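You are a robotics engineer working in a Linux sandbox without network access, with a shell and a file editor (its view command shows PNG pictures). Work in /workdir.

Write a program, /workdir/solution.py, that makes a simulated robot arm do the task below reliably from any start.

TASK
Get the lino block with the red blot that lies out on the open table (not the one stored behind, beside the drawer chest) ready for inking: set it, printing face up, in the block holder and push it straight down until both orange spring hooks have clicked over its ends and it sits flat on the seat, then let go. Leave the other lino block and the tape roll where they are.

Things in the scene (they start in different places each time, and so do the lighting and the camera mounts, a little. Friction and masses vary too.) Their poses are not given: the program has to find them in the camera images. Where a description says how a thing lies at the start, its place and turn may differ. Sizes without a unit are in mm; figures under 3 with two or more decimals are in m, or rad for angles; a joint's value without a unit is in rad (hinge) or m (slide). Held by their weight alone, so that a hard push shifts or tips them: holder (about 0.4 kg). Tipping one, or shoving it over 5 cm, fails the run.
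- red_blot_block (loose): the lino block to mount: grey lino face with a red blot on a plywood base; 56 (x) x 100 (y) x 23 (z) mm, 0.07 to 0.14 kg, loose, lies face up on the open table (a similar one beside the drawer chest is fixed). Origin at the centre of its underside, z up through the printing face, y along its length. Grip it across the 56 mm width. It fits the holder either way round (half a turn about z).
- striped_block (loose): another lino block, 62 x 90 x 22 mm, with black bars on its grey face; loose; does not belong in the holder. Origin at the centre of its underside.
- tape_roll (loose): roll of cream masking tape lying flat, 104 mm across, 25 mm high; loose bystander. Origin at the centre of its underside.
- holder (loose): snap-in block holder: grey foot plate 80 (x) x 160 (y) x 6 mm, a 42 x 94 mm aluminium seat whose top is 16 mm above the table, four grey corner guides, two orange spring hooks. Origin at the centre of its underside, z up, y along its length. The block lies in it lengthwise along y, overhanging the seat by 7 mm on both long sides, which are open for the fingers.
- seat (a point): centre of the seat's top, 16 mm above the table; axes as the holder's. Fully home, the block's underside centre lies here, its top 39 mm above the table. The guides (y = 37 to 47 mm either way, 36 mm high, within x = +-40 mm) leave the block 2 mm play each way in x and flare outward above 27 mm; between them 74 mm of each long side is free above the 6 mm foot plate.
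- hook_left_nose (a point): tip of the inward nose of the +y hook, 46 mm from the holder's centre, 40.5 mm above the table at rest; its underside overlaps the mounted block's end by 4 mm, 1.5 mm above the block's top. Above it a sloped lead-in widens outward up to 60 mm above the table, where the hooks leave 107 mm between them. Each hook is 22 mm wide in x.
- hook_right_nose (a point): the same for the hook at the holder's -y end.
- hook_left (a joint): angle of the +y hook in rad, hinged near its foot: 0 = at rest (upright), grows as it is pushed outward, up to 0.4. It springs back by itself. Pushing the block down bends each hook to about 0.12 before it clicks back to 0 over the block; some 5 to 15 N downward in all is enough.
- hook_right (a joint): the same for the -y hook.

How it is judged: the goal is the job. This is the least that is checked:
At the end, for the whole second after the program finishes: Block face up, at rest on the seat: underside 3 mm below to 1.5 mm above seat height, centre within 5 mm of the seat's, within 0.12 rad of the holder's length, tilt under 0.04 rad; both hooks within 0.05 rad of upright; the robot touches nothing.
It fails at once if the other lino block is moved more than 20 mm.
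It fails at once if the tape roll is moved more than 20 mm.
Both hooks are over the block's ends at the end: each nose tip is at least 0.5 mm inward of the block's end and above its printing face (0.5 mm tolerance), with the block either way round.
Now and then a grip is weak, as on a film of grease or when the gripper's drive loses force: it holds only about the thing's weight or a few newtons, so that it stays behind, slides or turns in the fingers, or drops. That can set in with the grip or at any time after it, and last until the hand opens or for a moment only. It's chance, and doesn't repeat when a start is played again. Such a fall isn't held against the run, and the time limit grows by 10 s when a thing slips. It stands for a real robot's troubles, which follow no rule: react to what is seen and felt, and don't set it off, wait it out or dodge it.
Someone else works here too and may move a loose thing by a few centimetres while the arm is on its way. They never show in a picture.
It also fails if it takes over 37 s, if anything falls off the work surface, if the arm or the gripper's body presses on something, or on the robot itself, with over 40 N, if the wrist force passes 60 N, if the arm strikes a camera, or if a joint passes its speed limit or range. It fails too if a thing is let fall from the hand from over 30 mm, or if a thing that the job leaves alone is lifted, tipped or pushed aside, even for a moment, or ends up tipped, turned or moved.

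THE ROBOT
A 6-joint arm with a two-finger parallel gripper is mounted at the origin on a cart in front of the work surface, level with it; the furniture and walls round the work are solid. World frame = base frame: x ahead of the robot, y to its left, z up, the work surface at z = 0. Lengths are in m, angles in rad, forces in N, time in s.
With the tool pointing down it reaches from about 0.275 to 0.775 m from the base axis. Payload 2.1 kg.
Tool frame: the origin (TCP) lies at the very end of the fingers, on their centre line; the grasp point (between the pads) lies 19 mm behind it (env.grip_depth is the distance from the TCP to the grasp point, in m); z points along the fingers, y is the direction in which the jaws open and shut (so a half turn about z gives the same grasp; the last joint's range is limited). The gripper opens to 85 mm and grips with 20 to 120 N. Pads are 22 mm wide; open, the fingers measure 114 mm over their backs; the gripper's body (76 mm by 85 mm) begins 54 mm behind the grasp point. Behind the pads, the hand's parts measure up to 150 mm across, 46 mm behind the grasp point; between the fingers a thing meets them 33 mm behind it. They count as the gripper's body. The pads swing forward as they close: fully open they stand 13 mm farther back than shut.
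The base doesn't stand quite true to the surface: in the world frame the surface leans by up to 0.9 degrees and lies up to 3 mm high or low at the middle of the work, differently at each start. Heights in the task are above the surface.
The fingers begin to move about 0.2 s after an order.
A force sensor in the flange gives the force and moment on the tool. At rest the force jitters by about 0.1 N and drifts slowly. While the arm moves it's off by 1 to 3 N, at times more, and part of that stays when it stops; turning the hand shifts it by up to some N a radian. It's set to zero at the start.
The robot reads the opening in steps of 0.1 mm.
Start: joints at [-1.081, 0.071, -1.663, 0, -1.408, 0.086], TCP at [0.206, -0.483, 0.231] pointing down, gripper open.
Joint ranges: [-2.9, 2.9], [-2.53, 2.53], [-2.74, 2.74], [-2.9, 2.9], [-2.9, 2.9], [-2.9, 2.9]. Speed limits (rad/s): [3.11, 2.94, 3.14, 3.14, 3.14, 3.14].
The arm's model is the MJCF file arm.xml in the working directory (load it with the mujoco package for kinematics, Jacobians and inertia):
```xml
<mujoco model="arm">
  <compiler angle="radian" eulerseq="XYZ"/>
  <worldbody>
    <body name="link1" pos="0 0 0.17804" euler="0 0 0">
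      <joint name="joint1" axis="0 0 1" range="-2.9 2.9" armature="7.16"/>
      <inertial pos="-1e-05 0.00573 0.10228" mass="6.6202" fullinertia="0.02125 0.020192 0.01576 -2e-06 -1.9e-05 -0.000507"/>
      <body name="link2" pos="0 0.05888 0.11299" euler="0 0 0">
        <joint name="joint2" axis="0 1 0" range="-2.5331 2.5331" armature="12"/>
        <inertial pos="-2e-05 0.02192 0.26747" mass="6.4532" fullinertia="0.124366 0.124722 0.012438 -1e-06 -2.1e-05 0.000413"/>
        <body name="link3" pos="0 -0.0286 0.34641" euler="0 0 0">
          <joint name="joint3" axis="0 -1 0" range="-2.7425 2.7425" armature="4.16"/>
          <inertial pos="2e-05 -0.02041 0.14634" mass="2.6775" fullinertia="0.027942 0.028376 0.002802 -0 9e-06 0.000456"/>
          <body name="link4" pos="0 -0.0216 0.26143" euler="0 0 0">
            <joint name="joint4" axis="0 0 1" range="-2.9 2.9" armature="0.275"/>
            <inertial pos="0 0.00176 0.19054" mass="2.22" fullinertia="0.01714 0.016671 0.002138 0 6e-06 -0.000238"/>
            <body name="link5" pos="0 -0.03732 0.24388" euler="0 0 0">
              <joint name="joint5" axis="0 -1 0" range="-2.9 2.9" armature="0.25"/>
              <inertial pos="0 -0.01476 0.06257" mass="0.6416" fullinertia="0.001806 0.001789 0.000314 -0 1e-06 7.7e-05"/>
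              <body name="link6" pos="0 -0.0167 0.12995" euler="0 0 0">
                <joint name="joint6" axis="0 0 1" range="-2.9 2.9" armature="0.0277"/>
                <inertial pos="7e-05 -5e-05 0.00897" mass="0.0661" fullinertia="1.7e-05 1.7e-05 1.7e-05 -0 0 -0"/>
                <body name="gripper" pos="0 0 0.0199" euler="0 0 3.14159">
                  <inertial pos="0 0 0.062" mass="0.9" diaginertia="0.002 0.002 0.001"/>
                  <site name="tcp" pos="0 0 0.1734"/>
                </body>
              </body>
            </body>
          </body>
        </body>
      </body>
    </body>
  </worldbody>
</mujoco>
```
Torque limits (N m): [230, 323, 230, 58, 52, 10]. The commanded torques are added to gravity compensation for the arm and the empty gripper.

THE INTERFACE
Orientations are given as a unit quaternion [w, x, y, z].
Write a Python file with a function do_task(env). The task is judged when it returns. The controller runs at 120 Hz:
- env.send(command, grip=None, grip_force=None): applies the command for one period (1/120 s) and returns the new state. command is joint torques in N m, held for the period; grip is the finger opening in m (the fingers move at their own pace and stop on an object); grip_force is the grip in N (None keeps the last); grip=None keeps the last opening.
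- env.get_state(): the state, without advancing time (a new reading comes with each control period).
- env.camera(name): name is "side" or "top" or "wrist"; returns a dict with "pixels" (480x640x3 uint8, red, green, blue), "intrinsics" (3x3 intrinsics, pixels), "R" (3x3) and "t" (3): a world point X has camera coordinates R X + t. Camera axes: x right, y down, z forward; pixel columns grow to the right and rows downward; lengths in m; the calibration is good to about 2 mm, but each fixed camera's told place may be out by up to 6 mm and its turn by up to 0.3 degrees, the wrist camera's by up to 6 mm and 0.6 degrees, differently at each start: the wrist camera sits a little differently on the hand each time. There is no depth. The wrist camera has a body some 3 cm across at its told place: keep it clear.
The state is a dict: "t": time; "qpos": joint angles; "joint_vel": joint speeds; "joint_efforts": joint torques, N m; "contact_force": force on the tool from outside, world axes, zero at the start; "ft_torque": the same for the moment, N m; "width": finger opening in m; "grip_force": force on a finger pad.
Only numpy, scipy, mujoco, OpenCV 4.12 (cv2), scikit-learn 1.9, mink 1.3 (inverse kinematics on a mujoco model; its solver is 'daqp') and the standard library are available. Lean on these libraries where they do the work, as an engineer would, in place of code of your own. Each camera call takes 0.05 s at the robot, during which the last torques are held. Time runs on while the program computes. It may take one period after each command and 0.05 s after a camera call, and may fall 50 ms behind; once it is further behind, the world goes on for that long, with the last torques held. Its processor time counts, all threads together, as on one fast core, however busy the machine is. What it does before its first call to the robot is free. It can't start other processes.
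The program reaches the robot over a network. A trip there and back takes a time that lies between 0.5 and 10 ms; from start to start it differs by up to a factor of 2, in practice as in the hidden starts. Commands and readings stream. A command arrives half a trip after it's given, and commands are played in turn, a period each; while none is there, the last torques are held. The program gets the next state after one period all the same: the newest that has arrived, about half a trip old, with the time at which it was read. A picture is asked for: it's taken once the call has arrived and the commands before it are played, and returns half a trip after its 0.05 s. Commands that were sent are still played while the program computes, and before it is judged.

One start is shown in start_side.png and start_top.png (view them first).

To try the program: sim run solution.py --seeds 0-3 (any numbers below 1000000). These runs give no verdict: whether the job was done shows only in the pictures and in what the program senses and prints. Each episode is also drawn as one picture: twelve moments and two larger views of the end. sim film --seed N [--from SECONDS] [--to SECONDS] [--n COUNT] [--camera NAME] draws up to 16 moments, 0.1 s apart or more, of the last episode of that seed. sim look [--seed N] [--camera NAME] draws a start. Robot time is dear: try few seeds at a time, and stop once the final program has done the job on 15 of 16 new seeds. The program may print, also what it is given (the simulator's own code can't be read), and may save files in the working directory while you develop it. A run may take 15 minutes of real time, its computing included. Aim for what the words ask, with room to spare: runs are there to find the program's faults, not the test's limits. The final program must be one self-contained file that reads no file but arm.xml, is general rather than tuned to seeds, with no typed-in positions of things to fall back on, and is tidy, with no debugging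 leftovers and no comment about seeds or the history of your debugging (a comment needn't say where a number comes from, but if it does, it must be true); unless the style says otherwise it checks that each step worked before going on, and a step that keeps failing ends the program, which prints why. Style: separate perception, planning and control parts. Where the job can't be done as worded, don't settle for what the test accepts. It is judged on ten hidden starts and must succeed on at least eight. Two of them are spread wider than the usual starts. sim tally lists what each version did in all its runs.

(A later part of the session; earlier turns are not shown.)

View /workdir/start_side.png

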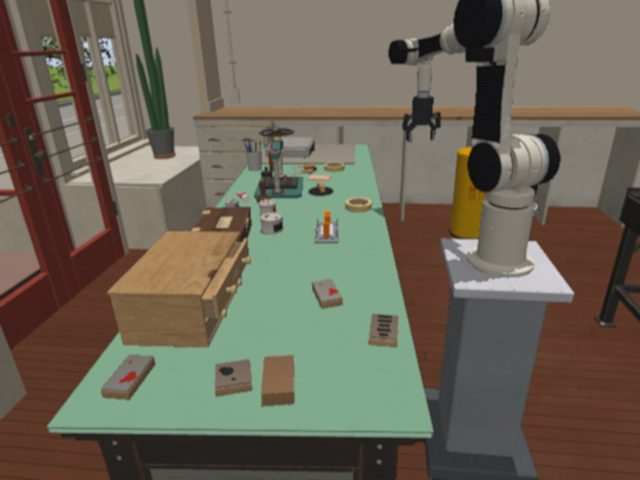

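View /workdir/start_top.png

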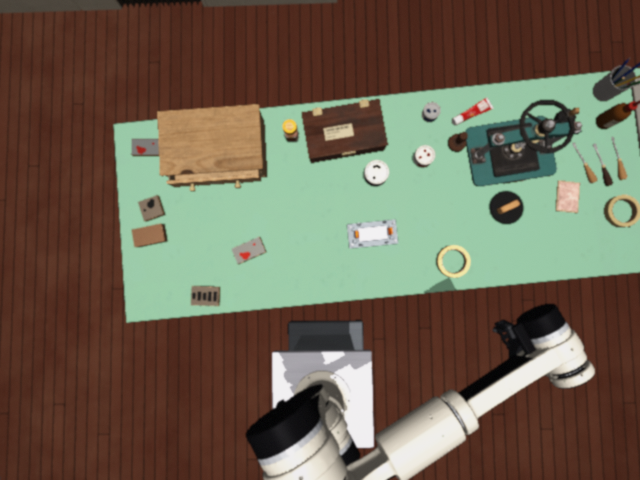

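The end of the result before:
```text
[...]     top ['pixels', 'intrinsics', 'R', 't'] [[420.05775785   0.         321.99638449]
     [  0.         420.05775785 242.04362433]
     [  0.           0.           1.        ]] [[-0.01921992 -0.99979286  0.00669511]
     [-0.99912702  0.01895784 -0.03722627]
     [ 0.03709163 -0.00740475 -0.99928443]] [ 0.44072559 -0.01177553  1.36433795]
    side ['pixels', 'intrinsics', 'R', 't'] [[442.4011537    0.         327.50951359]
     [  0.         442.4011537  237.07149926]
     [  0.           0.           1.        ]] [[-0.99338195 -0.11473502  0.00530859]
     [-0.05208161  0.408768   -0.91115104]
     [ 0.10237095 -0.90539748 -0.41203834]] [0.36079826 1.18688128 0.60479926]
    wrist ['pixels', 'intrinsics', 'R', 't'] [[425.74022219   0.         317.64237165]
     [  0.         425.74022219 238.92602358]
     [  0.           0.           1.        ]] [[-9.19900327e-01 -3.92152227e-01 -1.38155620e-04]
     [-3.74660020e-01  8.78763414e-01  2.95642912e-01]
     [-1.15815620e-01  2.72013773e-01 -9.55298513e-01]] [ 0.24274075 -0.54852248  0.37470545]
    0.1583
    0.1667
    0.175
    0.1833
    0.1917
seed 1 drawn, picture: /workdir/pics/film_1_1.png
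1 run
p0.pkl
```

```bash
cd /workdir; python - <<'E'
import pickle,numpy as np,mujoco,cv2
np.set_printoptions(precision=4,suppress=True)
d=pickle.load(open('data/p0.pkl','rb'))
m=mujoco.MjModel.from_xml_path('arm.xml');D=mujoco.MjData(m);D.qpos[:]=d['s']['qpos'];mujoco.mj_forward(m,D)
R=D.site_xmat[0].reshape(3,3);p=D.site_xpos[0];print(R,p)
c=d['wrist'];print(R.T@(-c['R'].T@c['t']-p));print(R.T@c['R'].T)
M=np.zeros((6,6));mujoco.mj_fullM(m,D,M) if False else None
print(mujoco.mj_fullM.__doc__)
ims=[cv2.imread(f'pics/look_{i}.png') for i in [1,3,4,6,9,12]]
ims=[cv2.resize(i[160:320,150:480],None,fx=3,fy=3,interpolation=cv2.INTER_CUBIC) for i in ims]
cv2.imwrite('m.png',np.vstack([np.hstack(ims[i:i+2]) for i in range(0,6,2)]))
E
```

View /workdir/m.png

```text
[[ 0.3929 -0.9196 -0.0003]
 [-0.9196 -0.3929  0.0007]
 [-0.0008  0.     -1.    ]] [ 0.2062 -0.4826  0.2309]
[ 0.0749 -0.0077 -0.1439]
[[-0.0008 -0.9555 -0.2949]
 [ 1.     -0.0007 -0.0004]
 [ 0.0002 -0.2949  0.9555]]
mj_fullM(m: mujoco._structs.MjModel, d: mujoco._structs.MjData, dst: typing.Annotated[numpy.typing.NDArray[numpy.float64], "[m, n]", "flags.writeable", "flags.c_contiguous"]) -> None

Convert sparse inertia matrix into full (i.e. dense) matrix.
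```

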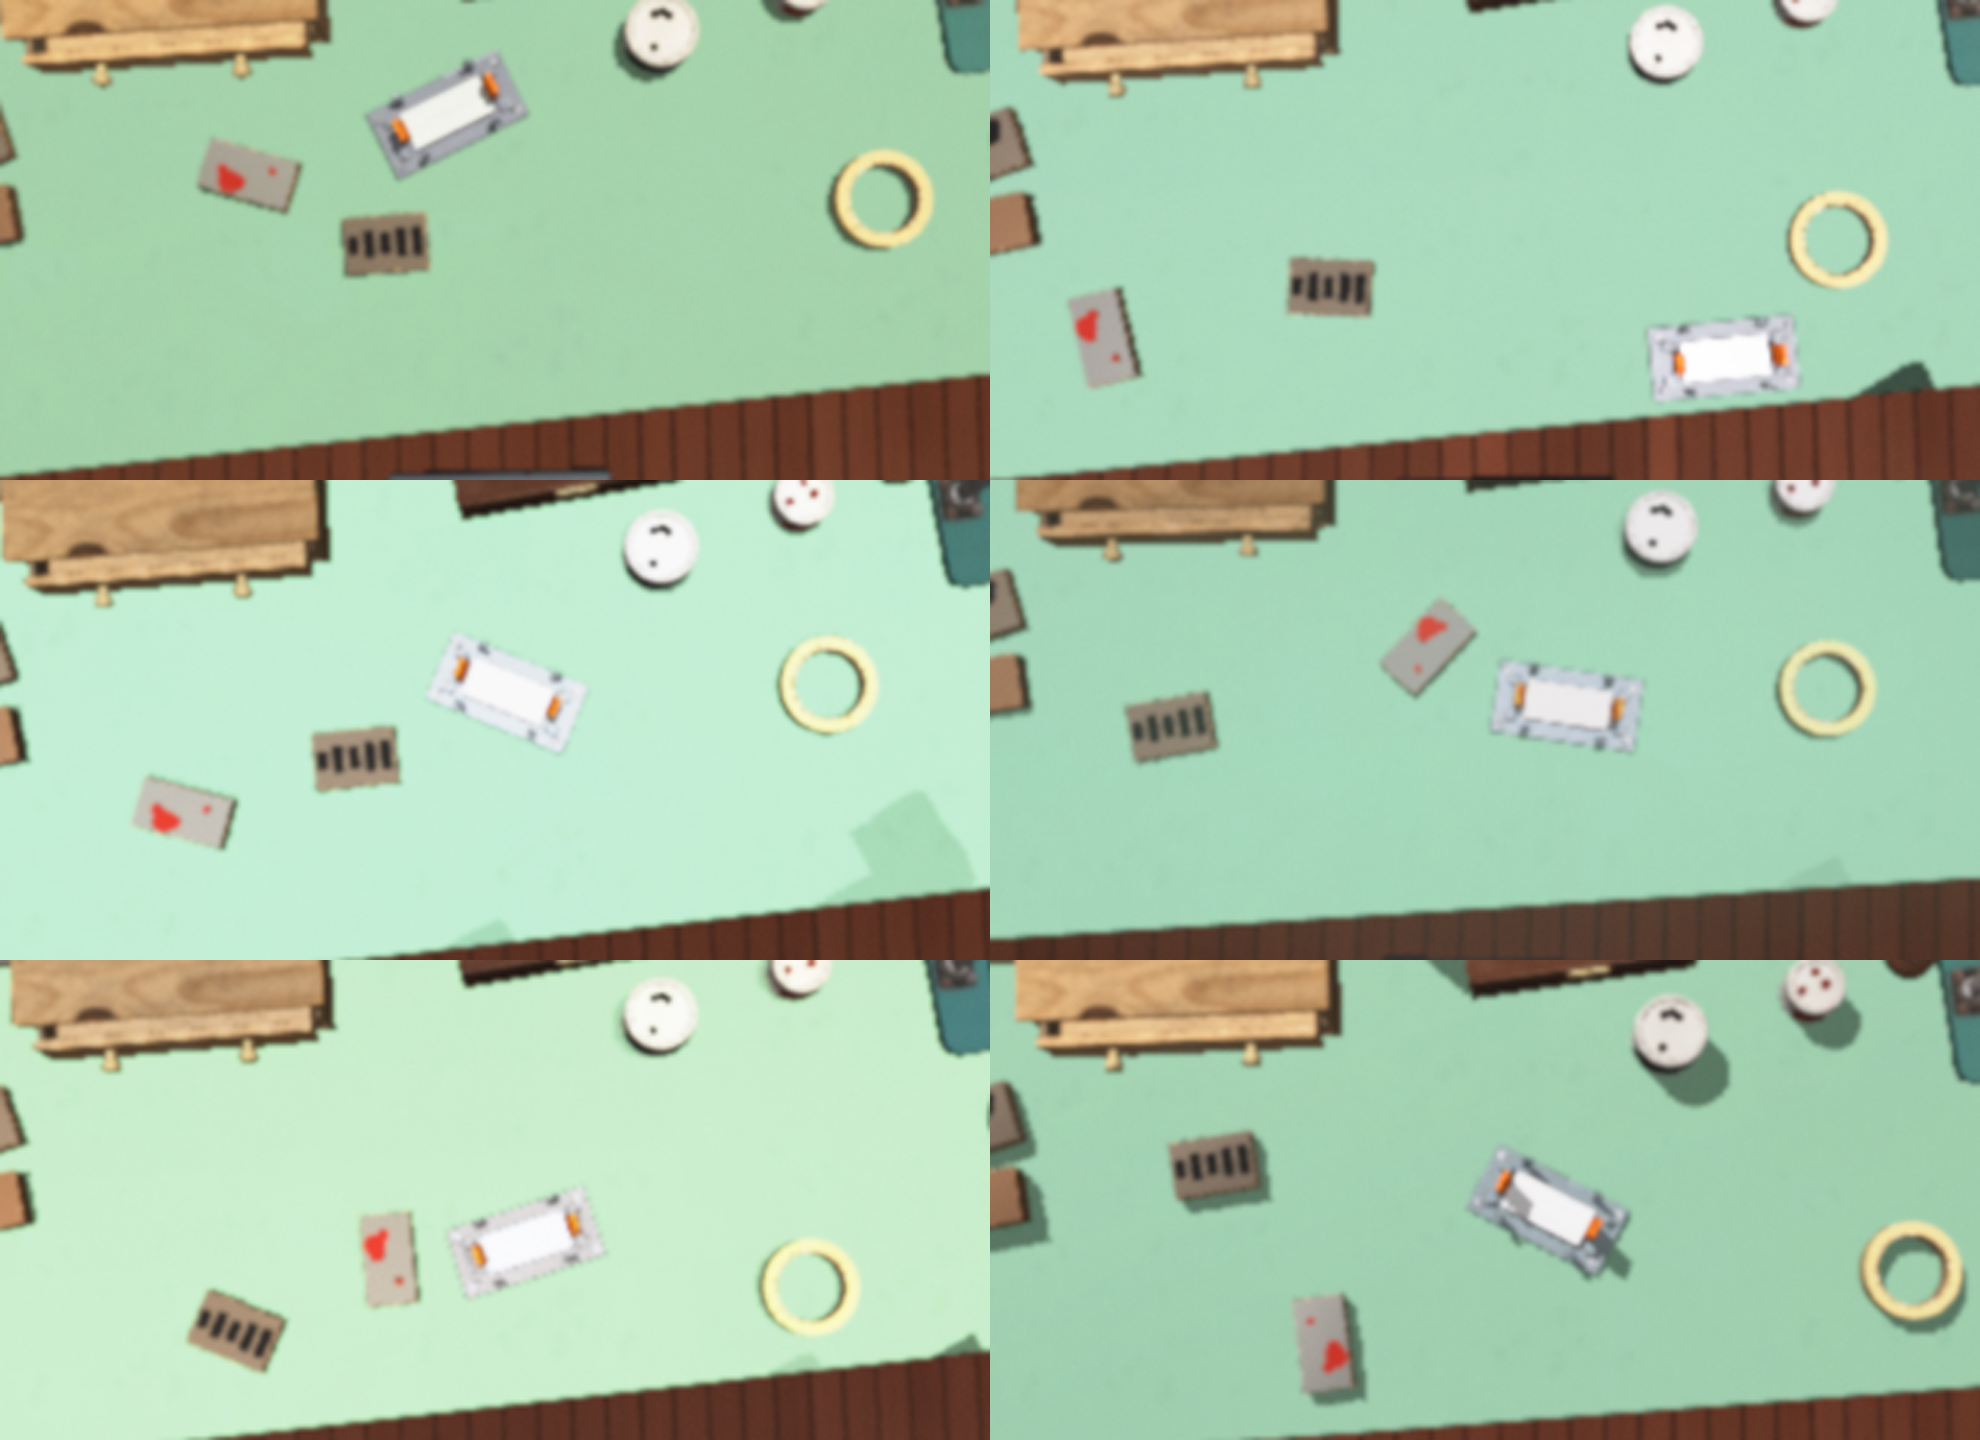

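```bash
cd /workdir; cat > dev/p1.py <<'E'
import pickle, numpy as np, time, cv2, mujoco, glob
from scipy.spatial.transform import Rotation as Rot
DT=1/120
def down(yaw):
    c,s=np.cos(yaw),np.sin(yaw)
    return np.array([[c,s,0],[s,-c,0],[0,0,-1.]])
class Arm:
    def __init__(s,env):
        s.m=mujoco.MjModel.from_xml_path('arm.xml'); s.m.opt.gravity[:]=0; s.d=mujoco.MjData(s.m)
        s.env=env; s.s=env.get_state(); s.q=s.s['qpos'].copy(); s.I=np.zeros(6); s.log=[]; s.grip=None; s.gf=None
    def fk(s,q):
        s.d.qpos[:]=q; mujoco.mj_kinematics(s.m,s.d); mujoco.mj_comPos(s.m,s.d)
        return s.d.site_xpos[0].copy(), s.d.site_xmat[0].reshape(3,3).copy()
    def ik(s,p,R,q):
        q=q.copy(); J=np.zeros((6,6))
        for i in range(50):
            p0,R0=s.fk(q); e=np.r_[p-p0,cv2.Rodrigues(R@R0.T)[0].ravel()]
            if np.abs(e).max()<1e-5: break
            mujoco.mj_jacSite(s.m,s.d,J[:3],J[3:],0); dq=np.linalg.solve(J,e); q+=dq*min(1,.4/np.abs(dq).max())
        return q
    def step(s,q,v=np.zeros(6),a=np.zeros(6)):
        s.q=q; d=s.d; d.qpos[:]=q; d.qvel[:]=v; mujoco.mj_forward(s.m,d); M=np.zeros((6,6)); mujoco.mj_fullM(s.m,d,M)
        e=q-v*DT*1.5-s.s['qpos']; ev=v-a*DT*1.5-s.s['joint_vel']; w=22
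        s.I+=M@e*w*w*4*DT
        tau=M@(a+w*w*e+1.6*w*ev)+d.qfrc_bias+s.I
        s.log.append(np.r_[s.s['t'],q,v,e,tau,s.I,s.s['contact_force'],s.s['ft_torque'],s.s['width'],s.s['grip_force'],s.s['joint_vel'],a])
        s.s=s.env.send(tau,s.grip,s.gf)
    def hold(s,T):
        for i in range(int(T/DT)): s.step(s.q)
    def go(s,p,yaw,T,lin=False):
        p=np.array(p); b=np.arctan2(p[1],p[0]); q6=(b-yaw+np.pi)%(2*np.pi)-np.pi
        q1=s.ik(p,down(yaw),np.array([b,.1,-1.7,0,-1.4,q6])); q0=s.q.copy(); n=int(T/DT)
        for i in range(1,n+1):
            u=i/n; s.step(q0+(q1-q0)*(10*u**3-15*u**4+6*u**5),(q1-q0)*30*u*u*(1-u)**2/T,(q1-q0)*60*u*(1-u)*(1-2*u)/T/T)
        s.hold(.3)
def back(c,uv,z):
    o=-c['R'].T@c['t']; r=np.c_[uv,np.ones(len(uv))]@np.linalg.inv(c['intrinsics']).T@c['R']
    return o+r*((z-o[2])/r[:,2:])
def coarse(c):
    im=c['pixels'].astype(np.float32); r,g,b=im.transpose(2,0,1)
    fg=((g-np.maximum(r,b))/(g+10)<0.035).astype(np.uint8)
    fg=cv2.morphologyEx(fg,cv2.MORPH_OPEN,np.ones((3,3)))
    red=(r>1.9*g)&(r>120)&(g<b+25)
    n,l,st,ce=cv2.connectedComponentsWithStats(fg); out={}
    for i in range(1,n):
        if not 300<st[i,4]<2000: continue
        v,u=np.nonzero(l==i); P=back(c,np.c_[u,v],.015)[:,:2]; m=P.mean(0)
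        if np.hypot(*m)>.8: continue
        w,V=np.linalg.eigh(np.cov(P.T)); sz=np.sqrt(12*w); yaw=np.arctan2(V[1,1],V[0,1])
        bb=np.arctan2(m[1],m[0]); yaw=(yaw-bb+np.pi/2)%np.pi-np.pi/2+bb
        if abs(sz[0]-.08)<.015 and abs(sz[1]-.16)<.015: out['h']=(m,yaw)
        elif red[l==i].sum()>15 and abs(sz[1]-.1)<.015: out['b']=(m,yaw)
    return out
def do_task(env):
    A=Arm(env); pics=[]
    def snap(tag,n='wrist'):
        s0=A.s; c=env.camera(n); A.s=env.get_state(); c.update(tag=tag,s0=s0,s=A.s,tool=A.fk(s0['qpos'])); pics.append(c); return c
    o=coarse(snap('top','top')); snap('side','side'); print(o)
    h,hy=o['h']; b,by=o['b']
    A.go([*h,.17],hy-np.sign(hy)*1.57,1.8); snap('h0')
    A.go([*h,.15],hy,1.4); snap('h1')
    A.go([*h,.085],hy,.8); snap('h2')
    A.go([*h,.15],hy,.8)
    A.go([*b,.15],by,2); snap('b0')
    A.go([*b,.06],by,1); snap('b1')
    A.go([*b,.006],by,1); snap('b2')
    A.grip=0;A.gf=60; A.hold(1); snap('g0')
    A.go([*b,.025],by,.6); snap('g1')
    A.go([*b,.1],by,.8); snap('g2')
    A.go([*h,.1],hy,2); snap('g3');snap('top2','top');snap('side2','side')
    A.go([*h,.075],hy,.8); snap('g4')
    A.go([*h,.1],hy,.6)
    A.go([*b,.1],by,2);A.go([*b,.007],by,1); A.grip=.085; A.hold(.8); A.go([*b,.1],by,1)
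    pickle.dump((pics,np.array(A.log)),open('data/p1_%d.pkl'%len(glob.glob('data/p1_*')),'wb'))
E
sim run dev/p1.py --seeds 1; python - <<'E'
import pickle,numpy as np,cv2
pics,L=pickle.load(open('data/p1_0.pkl','rb'))
im=[p['pixels'][...,::-1] for p in pics[2:] if p['tag']!='g1']
cv2.imwrite('m.png',np.vstack([np.hstack(im[i:i+3]) for i in range(0,12,3)]))
E
```

View /workdir/m.png

```text
seed 1: ran (25.97 s)
  peaks (forces smoothed over 0.04 s; joint_speed as a share of its limit): {'wrist_N': 12.16, 'joint_speed': 0.66}
  printed:
    {'h': (array([0.63575409, 0.05043179]), np.float64(-1.1172053387893008)), 'b': (array([0.5737732 , 0.26437561]), np.float64(1.2680144447833548))}
seed 1 drawn, picture: /workdir/pics/film_2_1.png
1 run
```

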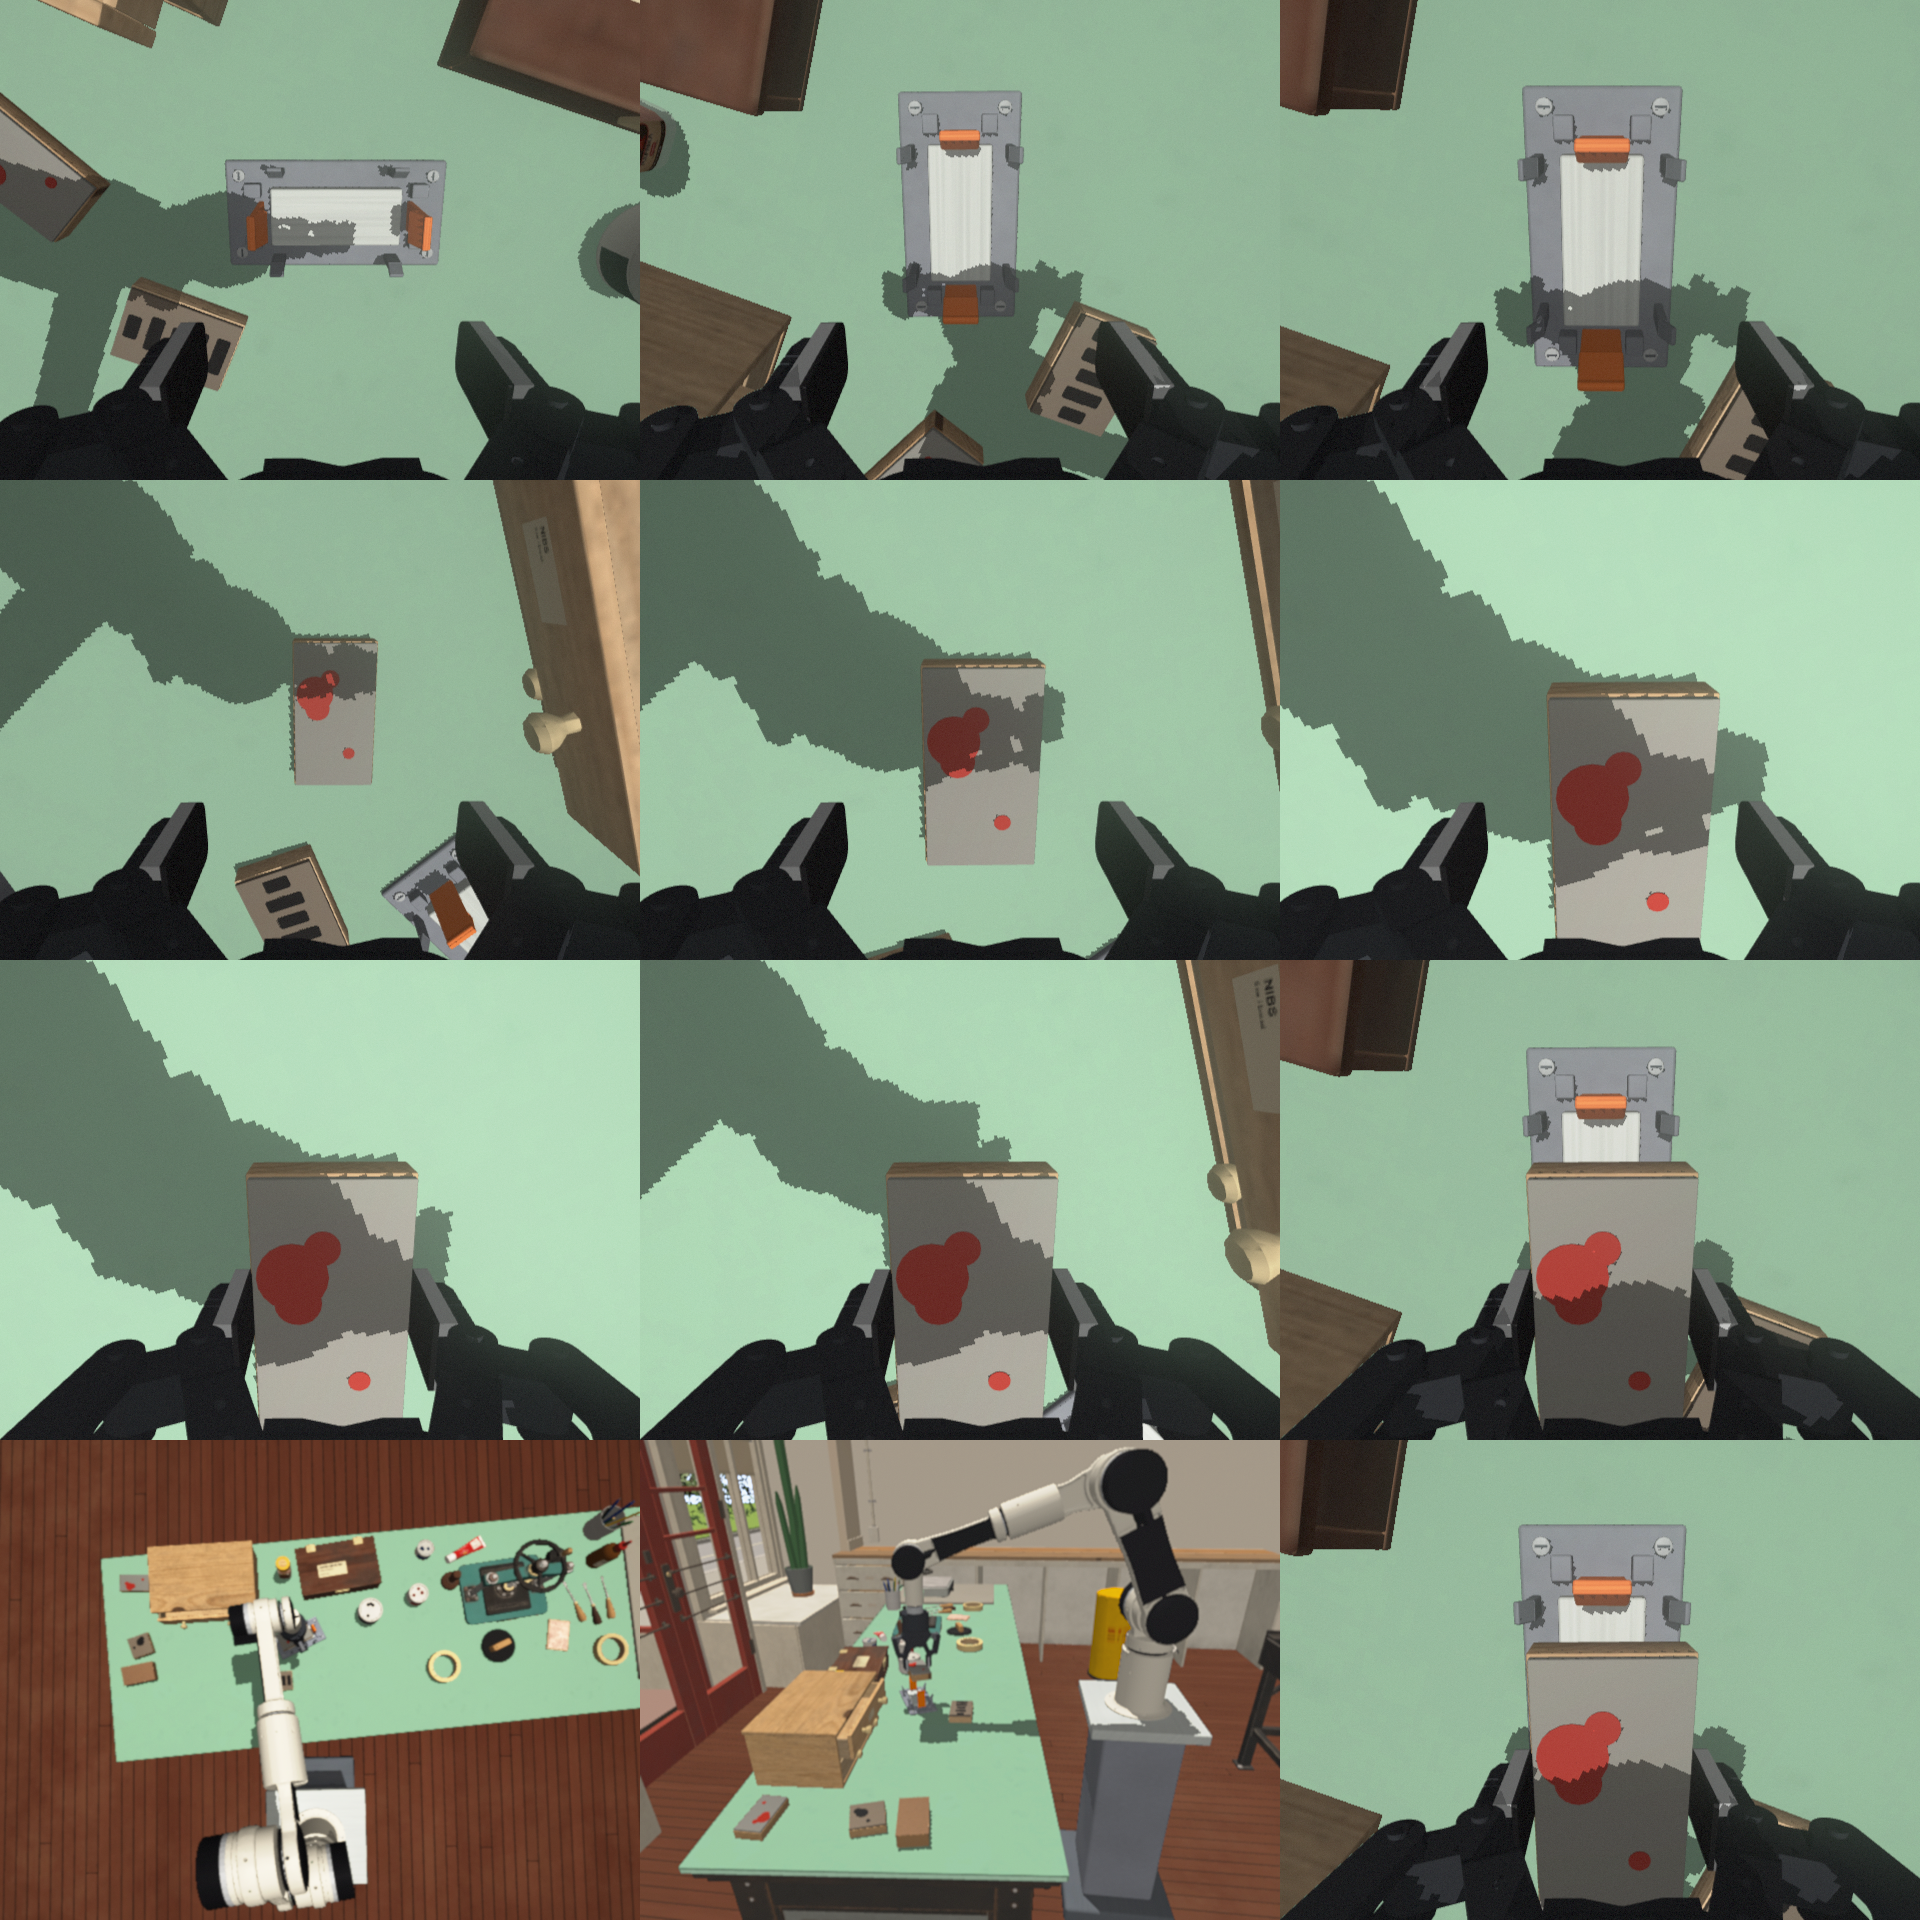

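```bash
cd /workdir; python -c "import matplotlib" ; cat > dev/plot.py <<'E'
import numpy as np,cv2
COL=[(0,0,255),(0,160,0),(255,0,0),(200,0,200),(0,170,200),(0,0,0)]
def plot(t,panels,fn,W=1800,H=220):
    out=[]
    for name,Y in panels:
        Y=np.array(Y).reshape(len(t),-1); im=np.full((H,W,3),255,np.uint8); lo,hi=Y.min(),Y.max()+1e-9
        X=lambda t:(60+(t-t0)/(t1-t0)*(W-70)); t0,t1=t[0],t[-1]
        for k in range(int(np.ceil(t0)),int(t1)+1):
            cv2.line(im,(int(X(k)),0),(int(X(k)),H),(225,)*3); cv2.putText(im,str(k),(int(X(k)),H-2),0,.4,(0,0,0))
        f=lambda y:H-12-(y-lo)/(hi-lo)*(H-24)
        for y in np.linspace(lo,hi,5):
            cv2.line(im,(60,int(f(y))),(W,int(f(y))),(225,)*3); cv2.putText(im,'%.3g'%y,(0,int(f(y))+4),0,.4,(0,0,0))
        for j in range(Y.shape[1]): cv2.polylines(im,[np.c_[X(t),f(Y[:,j])].astype(np.int32)],False,COL[j%6])
        cv2.putText(im,name,(70,14),0,.5,(0,0,0)); out.append(im)
    cv2.imwrite(fn,np.vstack(out))
E
python - <<'E'
import pickle,numpy as np,cv2,sys
sys.path.insert(0,'dev');from plot import plot
pics,L=pickle.load(open('data/p1_0.pkl','rb'))
plot(L[:,0],[('v',L[:,7:13]),('e mrad',L[:,13:19]*1e3),('tau',L[:,19:22]),('tau w',L[:,22:25]),('I',L[:,25:31]),('F',L[:,31:34]),('w',L[:,37]),('gf',L[:,38])],'p.png')
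for p in pics: print(p['tag'],p['s0']['t'],p['s']['t'],np.round(p['s']['qpos']-p['s0']['qpos'],5),p['s0']['width'],p['s0']['grip_force'],p['s0']['contact_force'].round(2),p['tool'][0].round(4))
o=[]
for k in (2,4,6,11):
    im=cv2.GaussianBlur(pics[k]['pixels'].astype(np.float32),(0,0),.7); r,g,b=im.transpose(2,0,1); s=r+g+b+10
    o.append(np.hstack([np.clip(x,0,255).astype(np.uint8) for x in (100+(2*g-r-b)/s*800,100+(r-g)/s*800,100+(r-b)/s*800)]))
cv2.imwrite('m.png',np.vstack(o))
E
```

View /workdir/p.png

View /workdir/m.png

```text
top 0.0 0.05 [ 1.e-05  0.e+00 -1.e-05  0.e+00 -1.e-05 -4.e-05] 0.085422 0.0 [0. 0. 0.] [ 0.2062 -0.4826  0.2309]
side 0.05 0.1 [-0.e+00  0.e+00  2.e-05 -0.e+00 -0.e+00  0.e+00] 0.085422 0.0 [-0.02  0.03  0.19] [ 0.2062 -0.4826  0.2309]
h0 2.2 2.25 [-4.e-05  1.e-05  1.e-05  1.e-05  2.e-05 -1.e-05] 0.085422 0.0 [0.4  4.99 0.09] [0.6358 0.0506 0.17  ]
h1 3.95 4.0 [ 0.e+00 -1.e-05  1.e-05  3.e-05 -3.e-05  3.e-05] 0.085422 0.0 [ 0.67  0.65 -0.26] [0.6358 0.0504 0.1499]
h2 5.1 5.1583 [ 6.e-05 -0.e+00  4.e-05 -6.e-05 -2.e-05 -1.e-05] 0.085422 0.0 [0.29 0.78 0.07] [0.6358 0.0504 0.0849]
b0 8.5583 8.6083 [-2.e-05  0.e+00 -0.e+00 -2.e-05  2.e-05  5.e-05] 0.085422 0.0 [-1.68  6.36  0.1 ] [0.5737 0.2644 0.15  ]
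b1 9.9083 9.9583 [ 1.e-05 -1.e-05  2.e-05 -2.e-05 -6.e-05 -2.e-05] 0.085422 0.0 [-1.73  6.71  0.54] [0.5738 0.2645 0.0599]
b2 11.2583 11.3083 [ 0.e+00 -1.e-05  1.e-05  6.e-05  4.e-05  4.e-05] 0.085422 0.0 [-1.38  6.83  0.32] [0.5738 0.2644 0.0059]
g0 12.3083 12.3583 [ 0.e+00 -2.e-05  0.e+00  7.e-05  0.e+00  0.e+00] 0.053405999999999995 64.77358102798462 [-2.46  7.53  8.8 ] [0.5741 0.2644 0.0064]
g1 13.2583 13.3083 [-4.e-05  3.e-05 -0.e+00  5.e-05  6.e-05  1.e-05] 0.053405999999999995 63.750776052474976 [-1.7   6.58 -1.09] [0.5738 0.2642 0.025 ]
g2 14.4083 14.4583 [-2.e-05  1.e-05  6.e-05  1.e-05 -1.e-05 -4.e-05] 0.053405999999999995 63.75405550003052 [-1.85  6.84 -1.16] [0.5738 0.2642 0.1002]
g3 16.7583 16.8083 [-0.e+00  0.e+00 -1.e-05 -5.e-05 -1.e-05  1.e-05] 0.053405999999999995 63.747414350509644 [ 0.09  0.24 -0.87] [0.6358 0.0504 0.1   ]
top2 16.8083 16.8667 [ 2.e-05  2.e-05 -3.e-05  2.e-05  2.e-05  0.e+00] 0.053405999999999995 63.74816179275513 [ 0.05  0.52 -0.74] [0.6358 0.0504 0.1   ]
side2 16.8667 16.9167 [-2.e-05 -1.e-05  0.e+00 -2.e-05 -1.e-05  0.e+00] 0.053405999999999995 63.747718334198 [ 0.25  0.2  -0.75] [0.6358 0.0504 0.1   ]
g4 18.0167 18.0667 [-0.e+00 -0.e+00  3.e-05  2.e-05  7.e-05  3.e-05] 0.053405999999999995 63.74848008155823 [ 0.08  0.67 -0.73] [0.6357 0.0504 0.0749]
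Traceback (most recent call last):
  File "<string>", line 1, in <module>
    import matplotlib
ModuleNotFoundError: No module named 'matplotlib'
```

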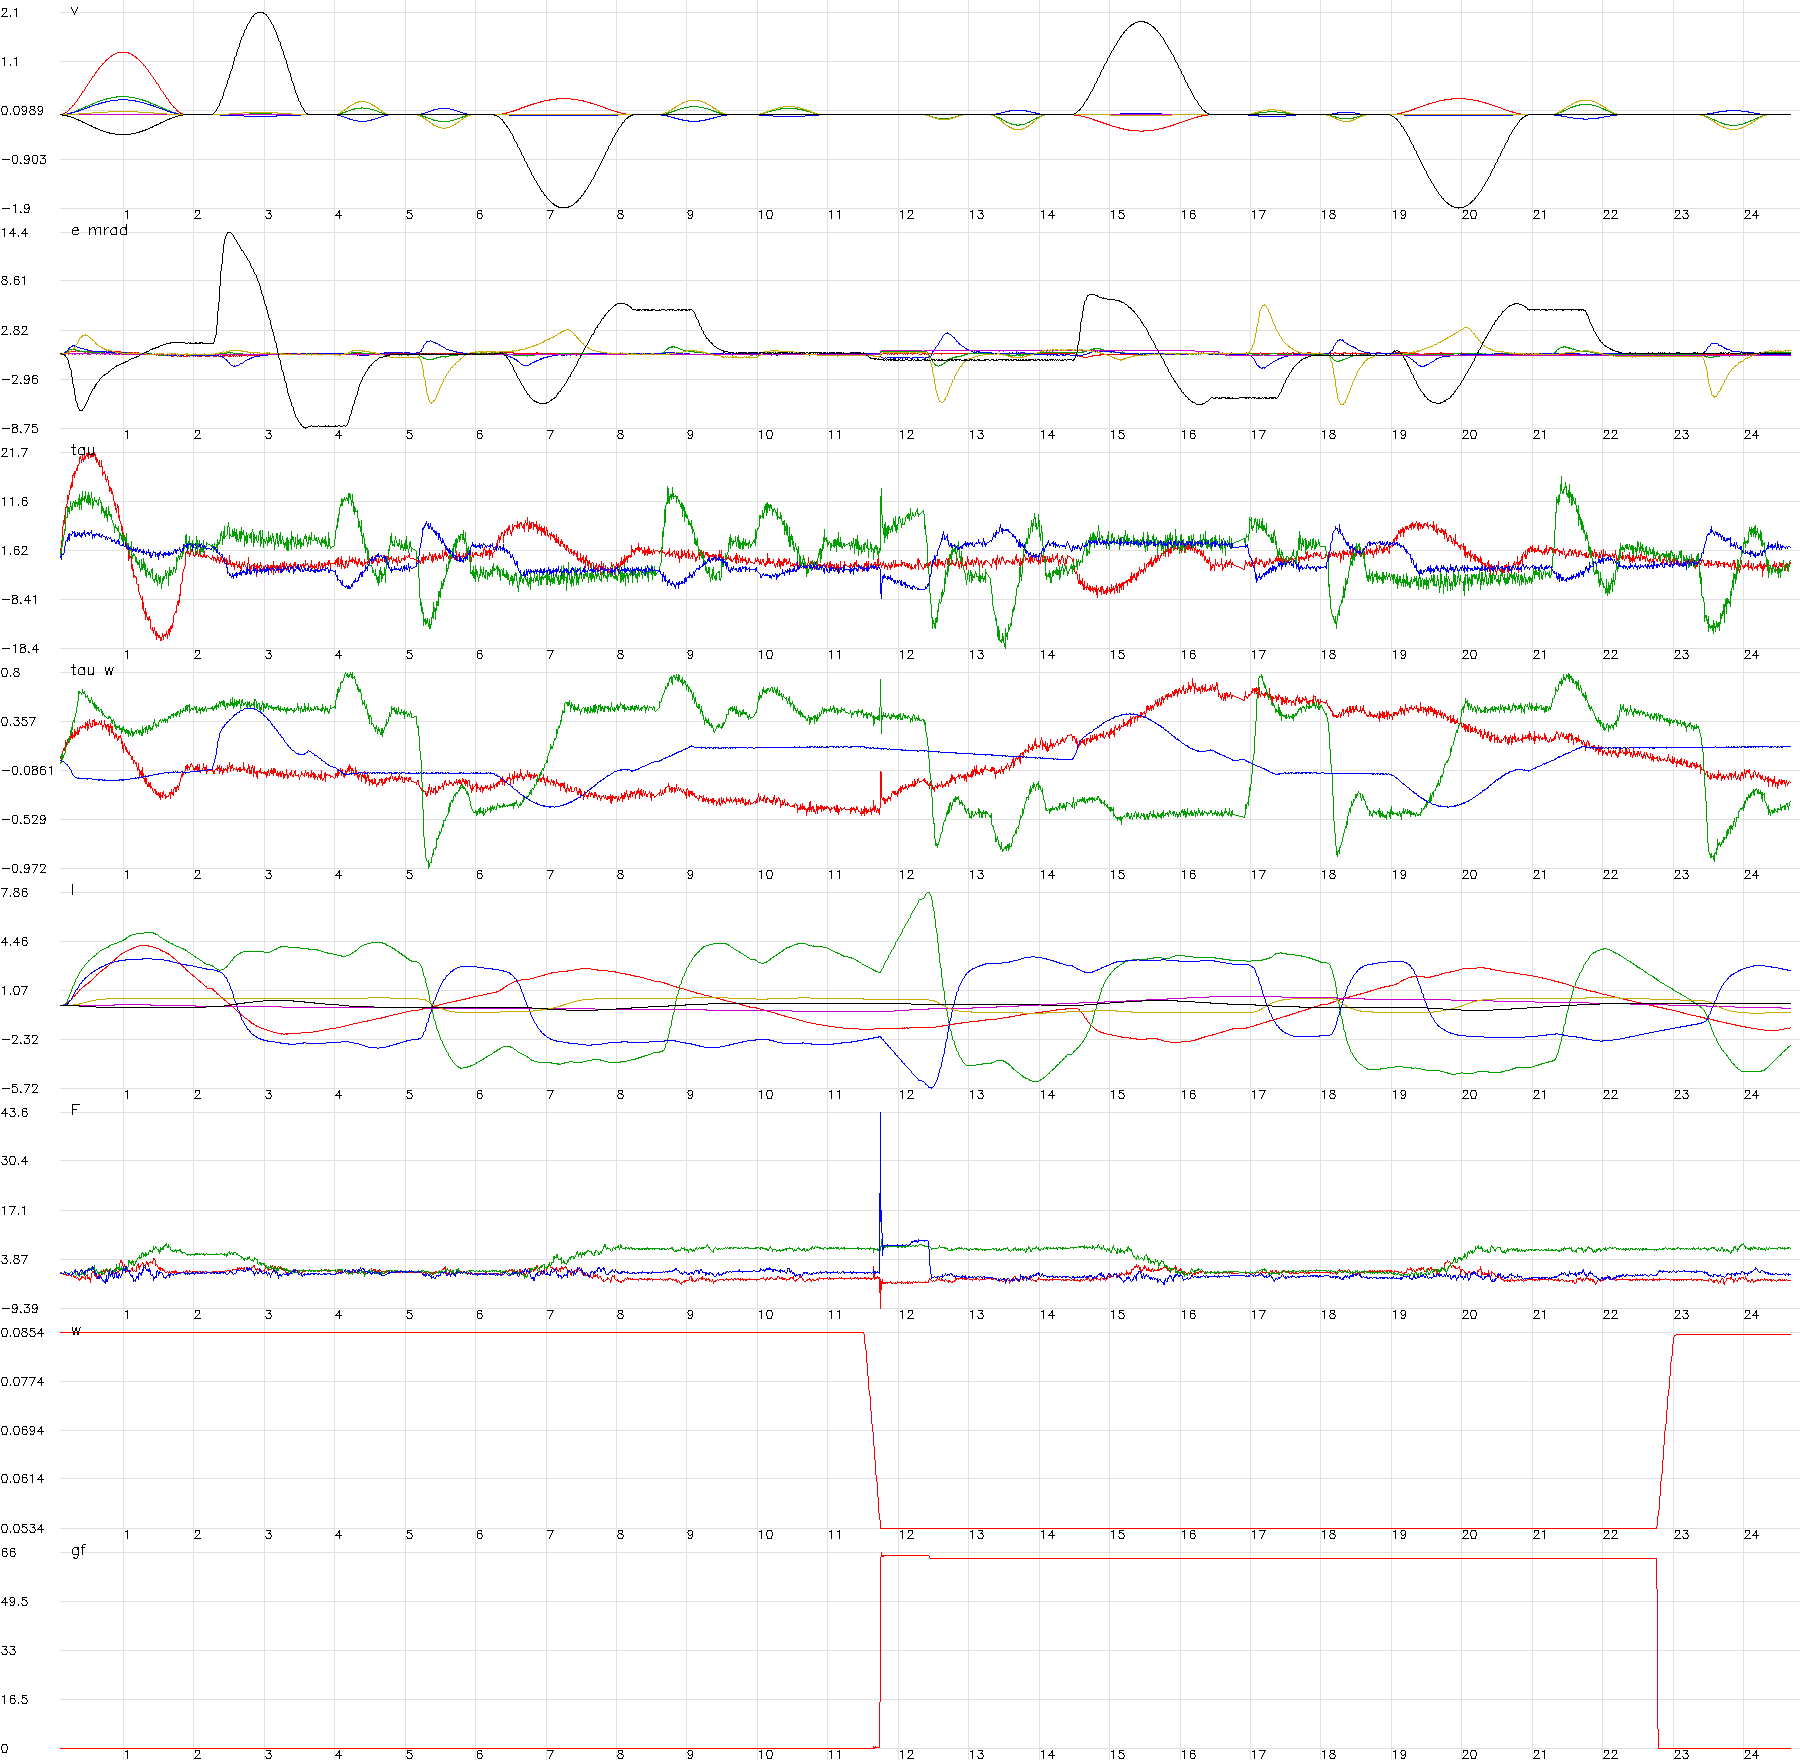

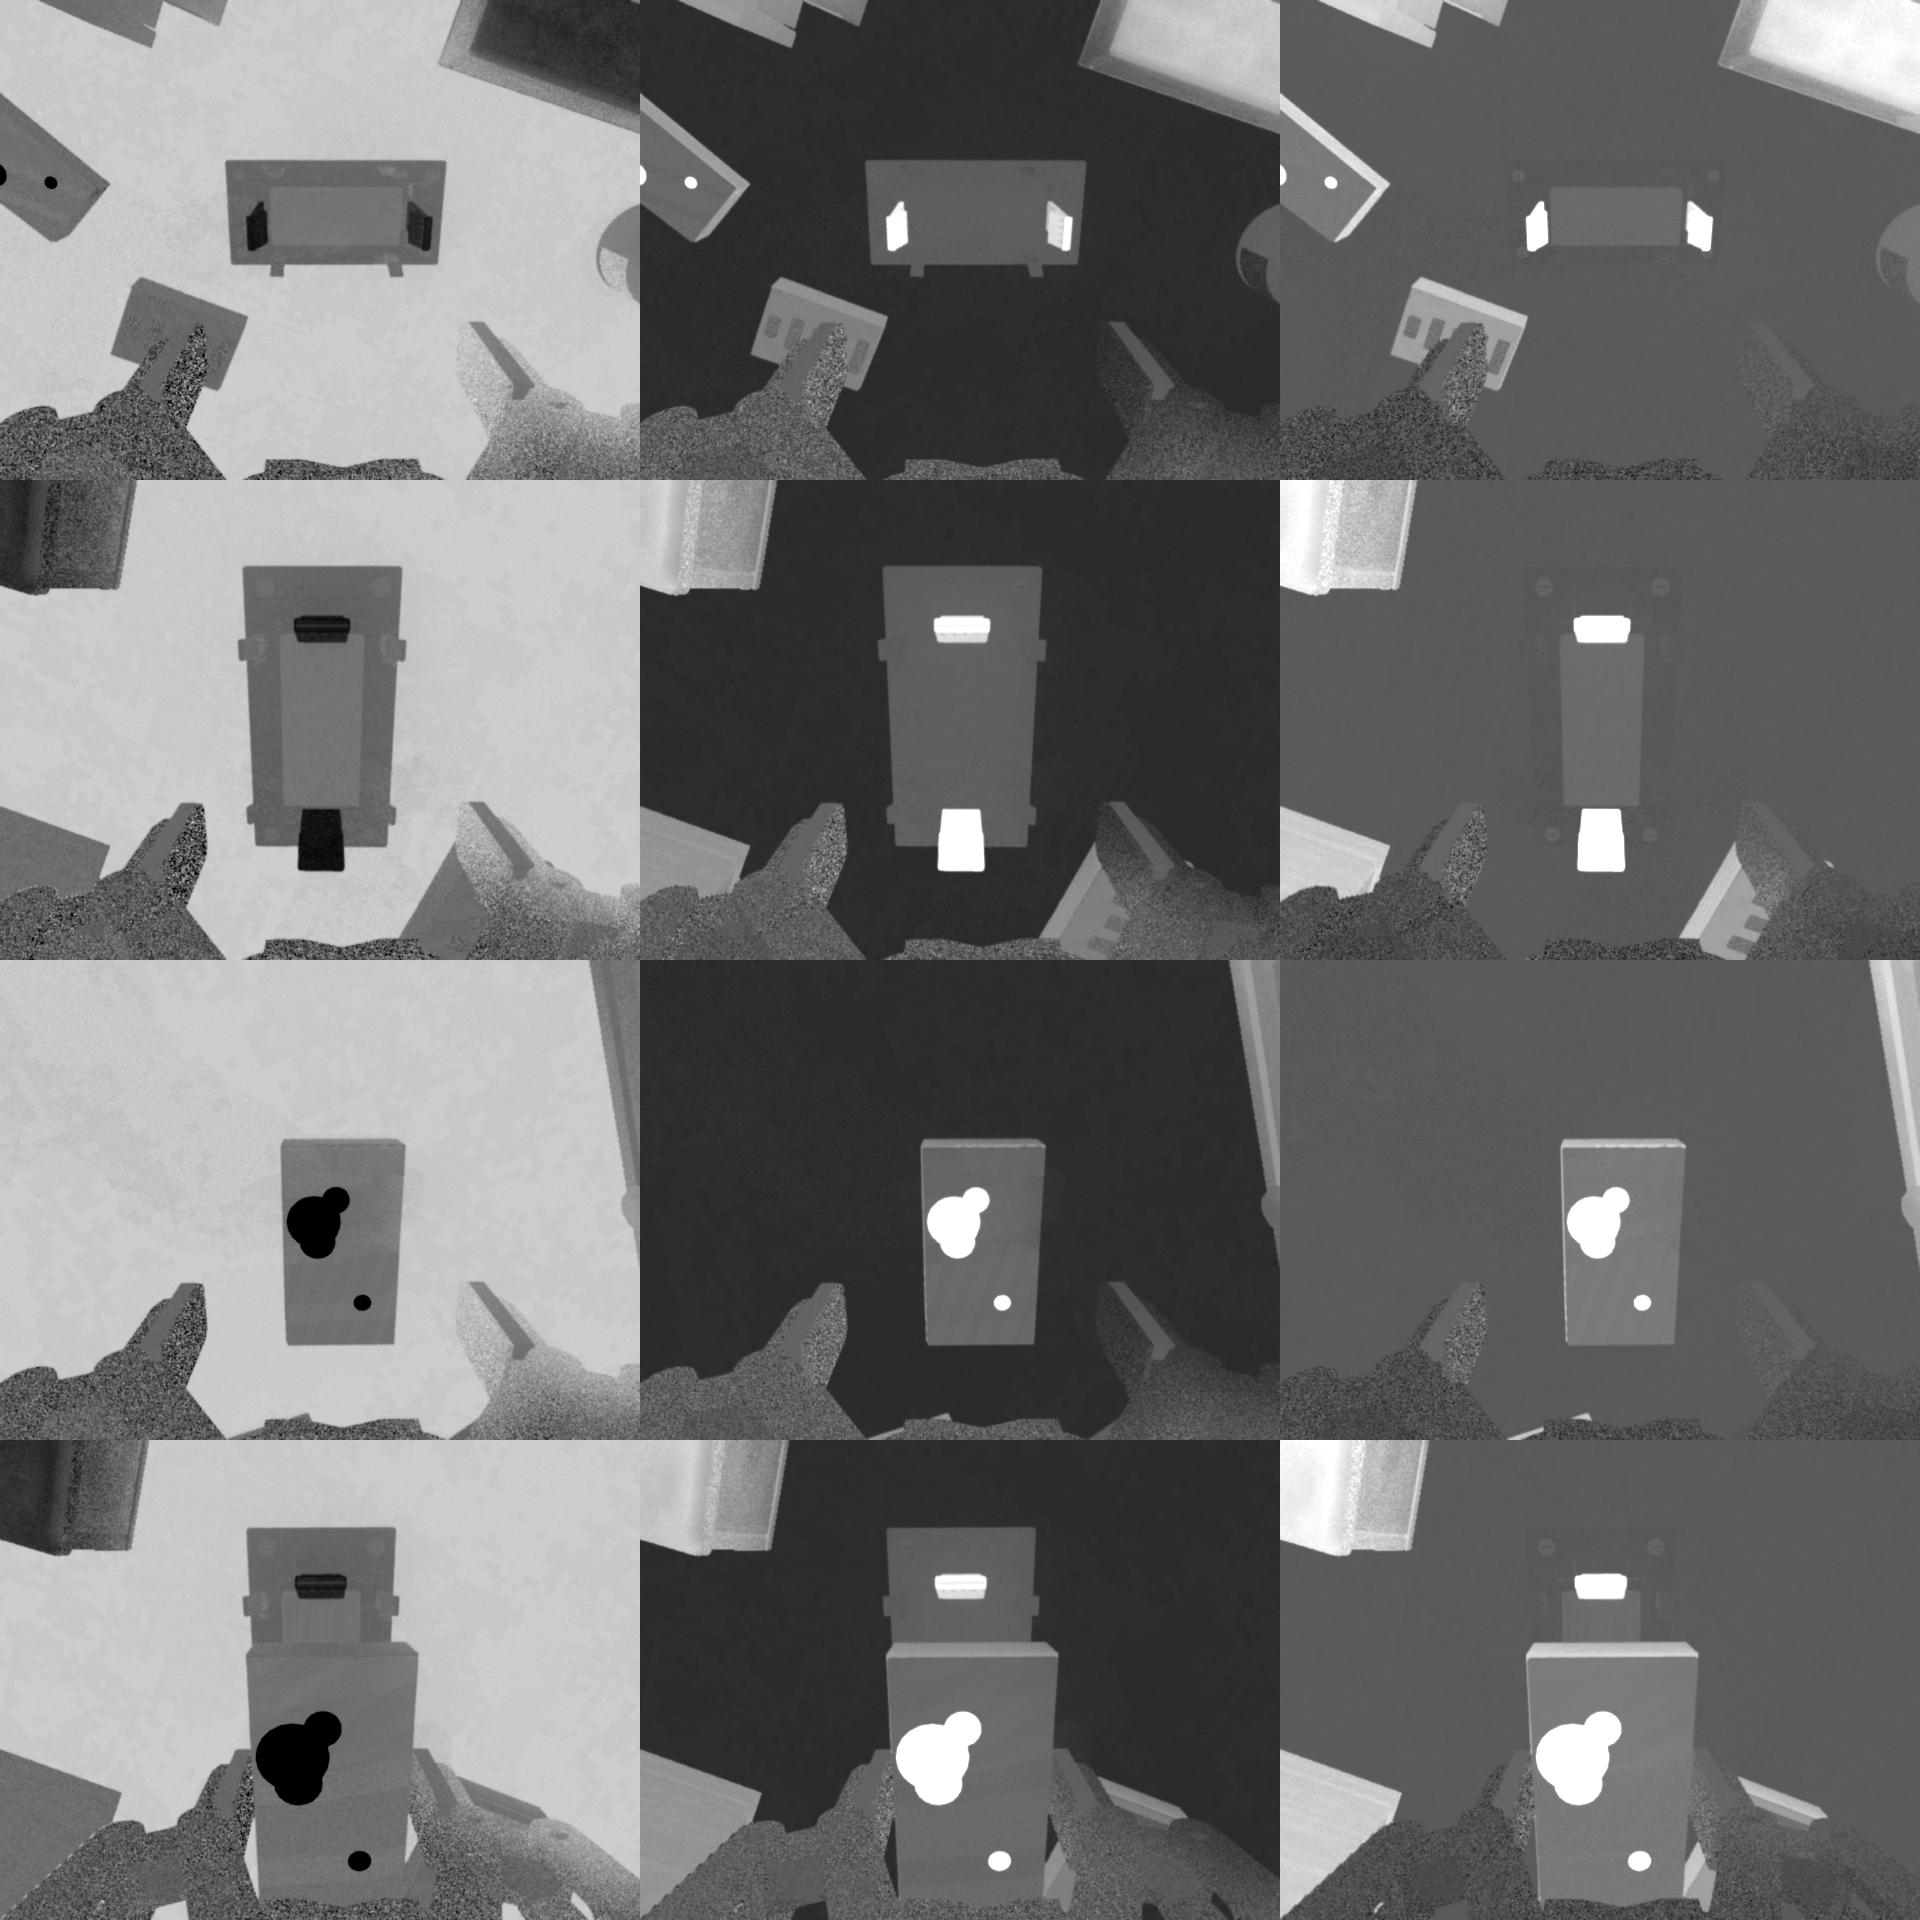

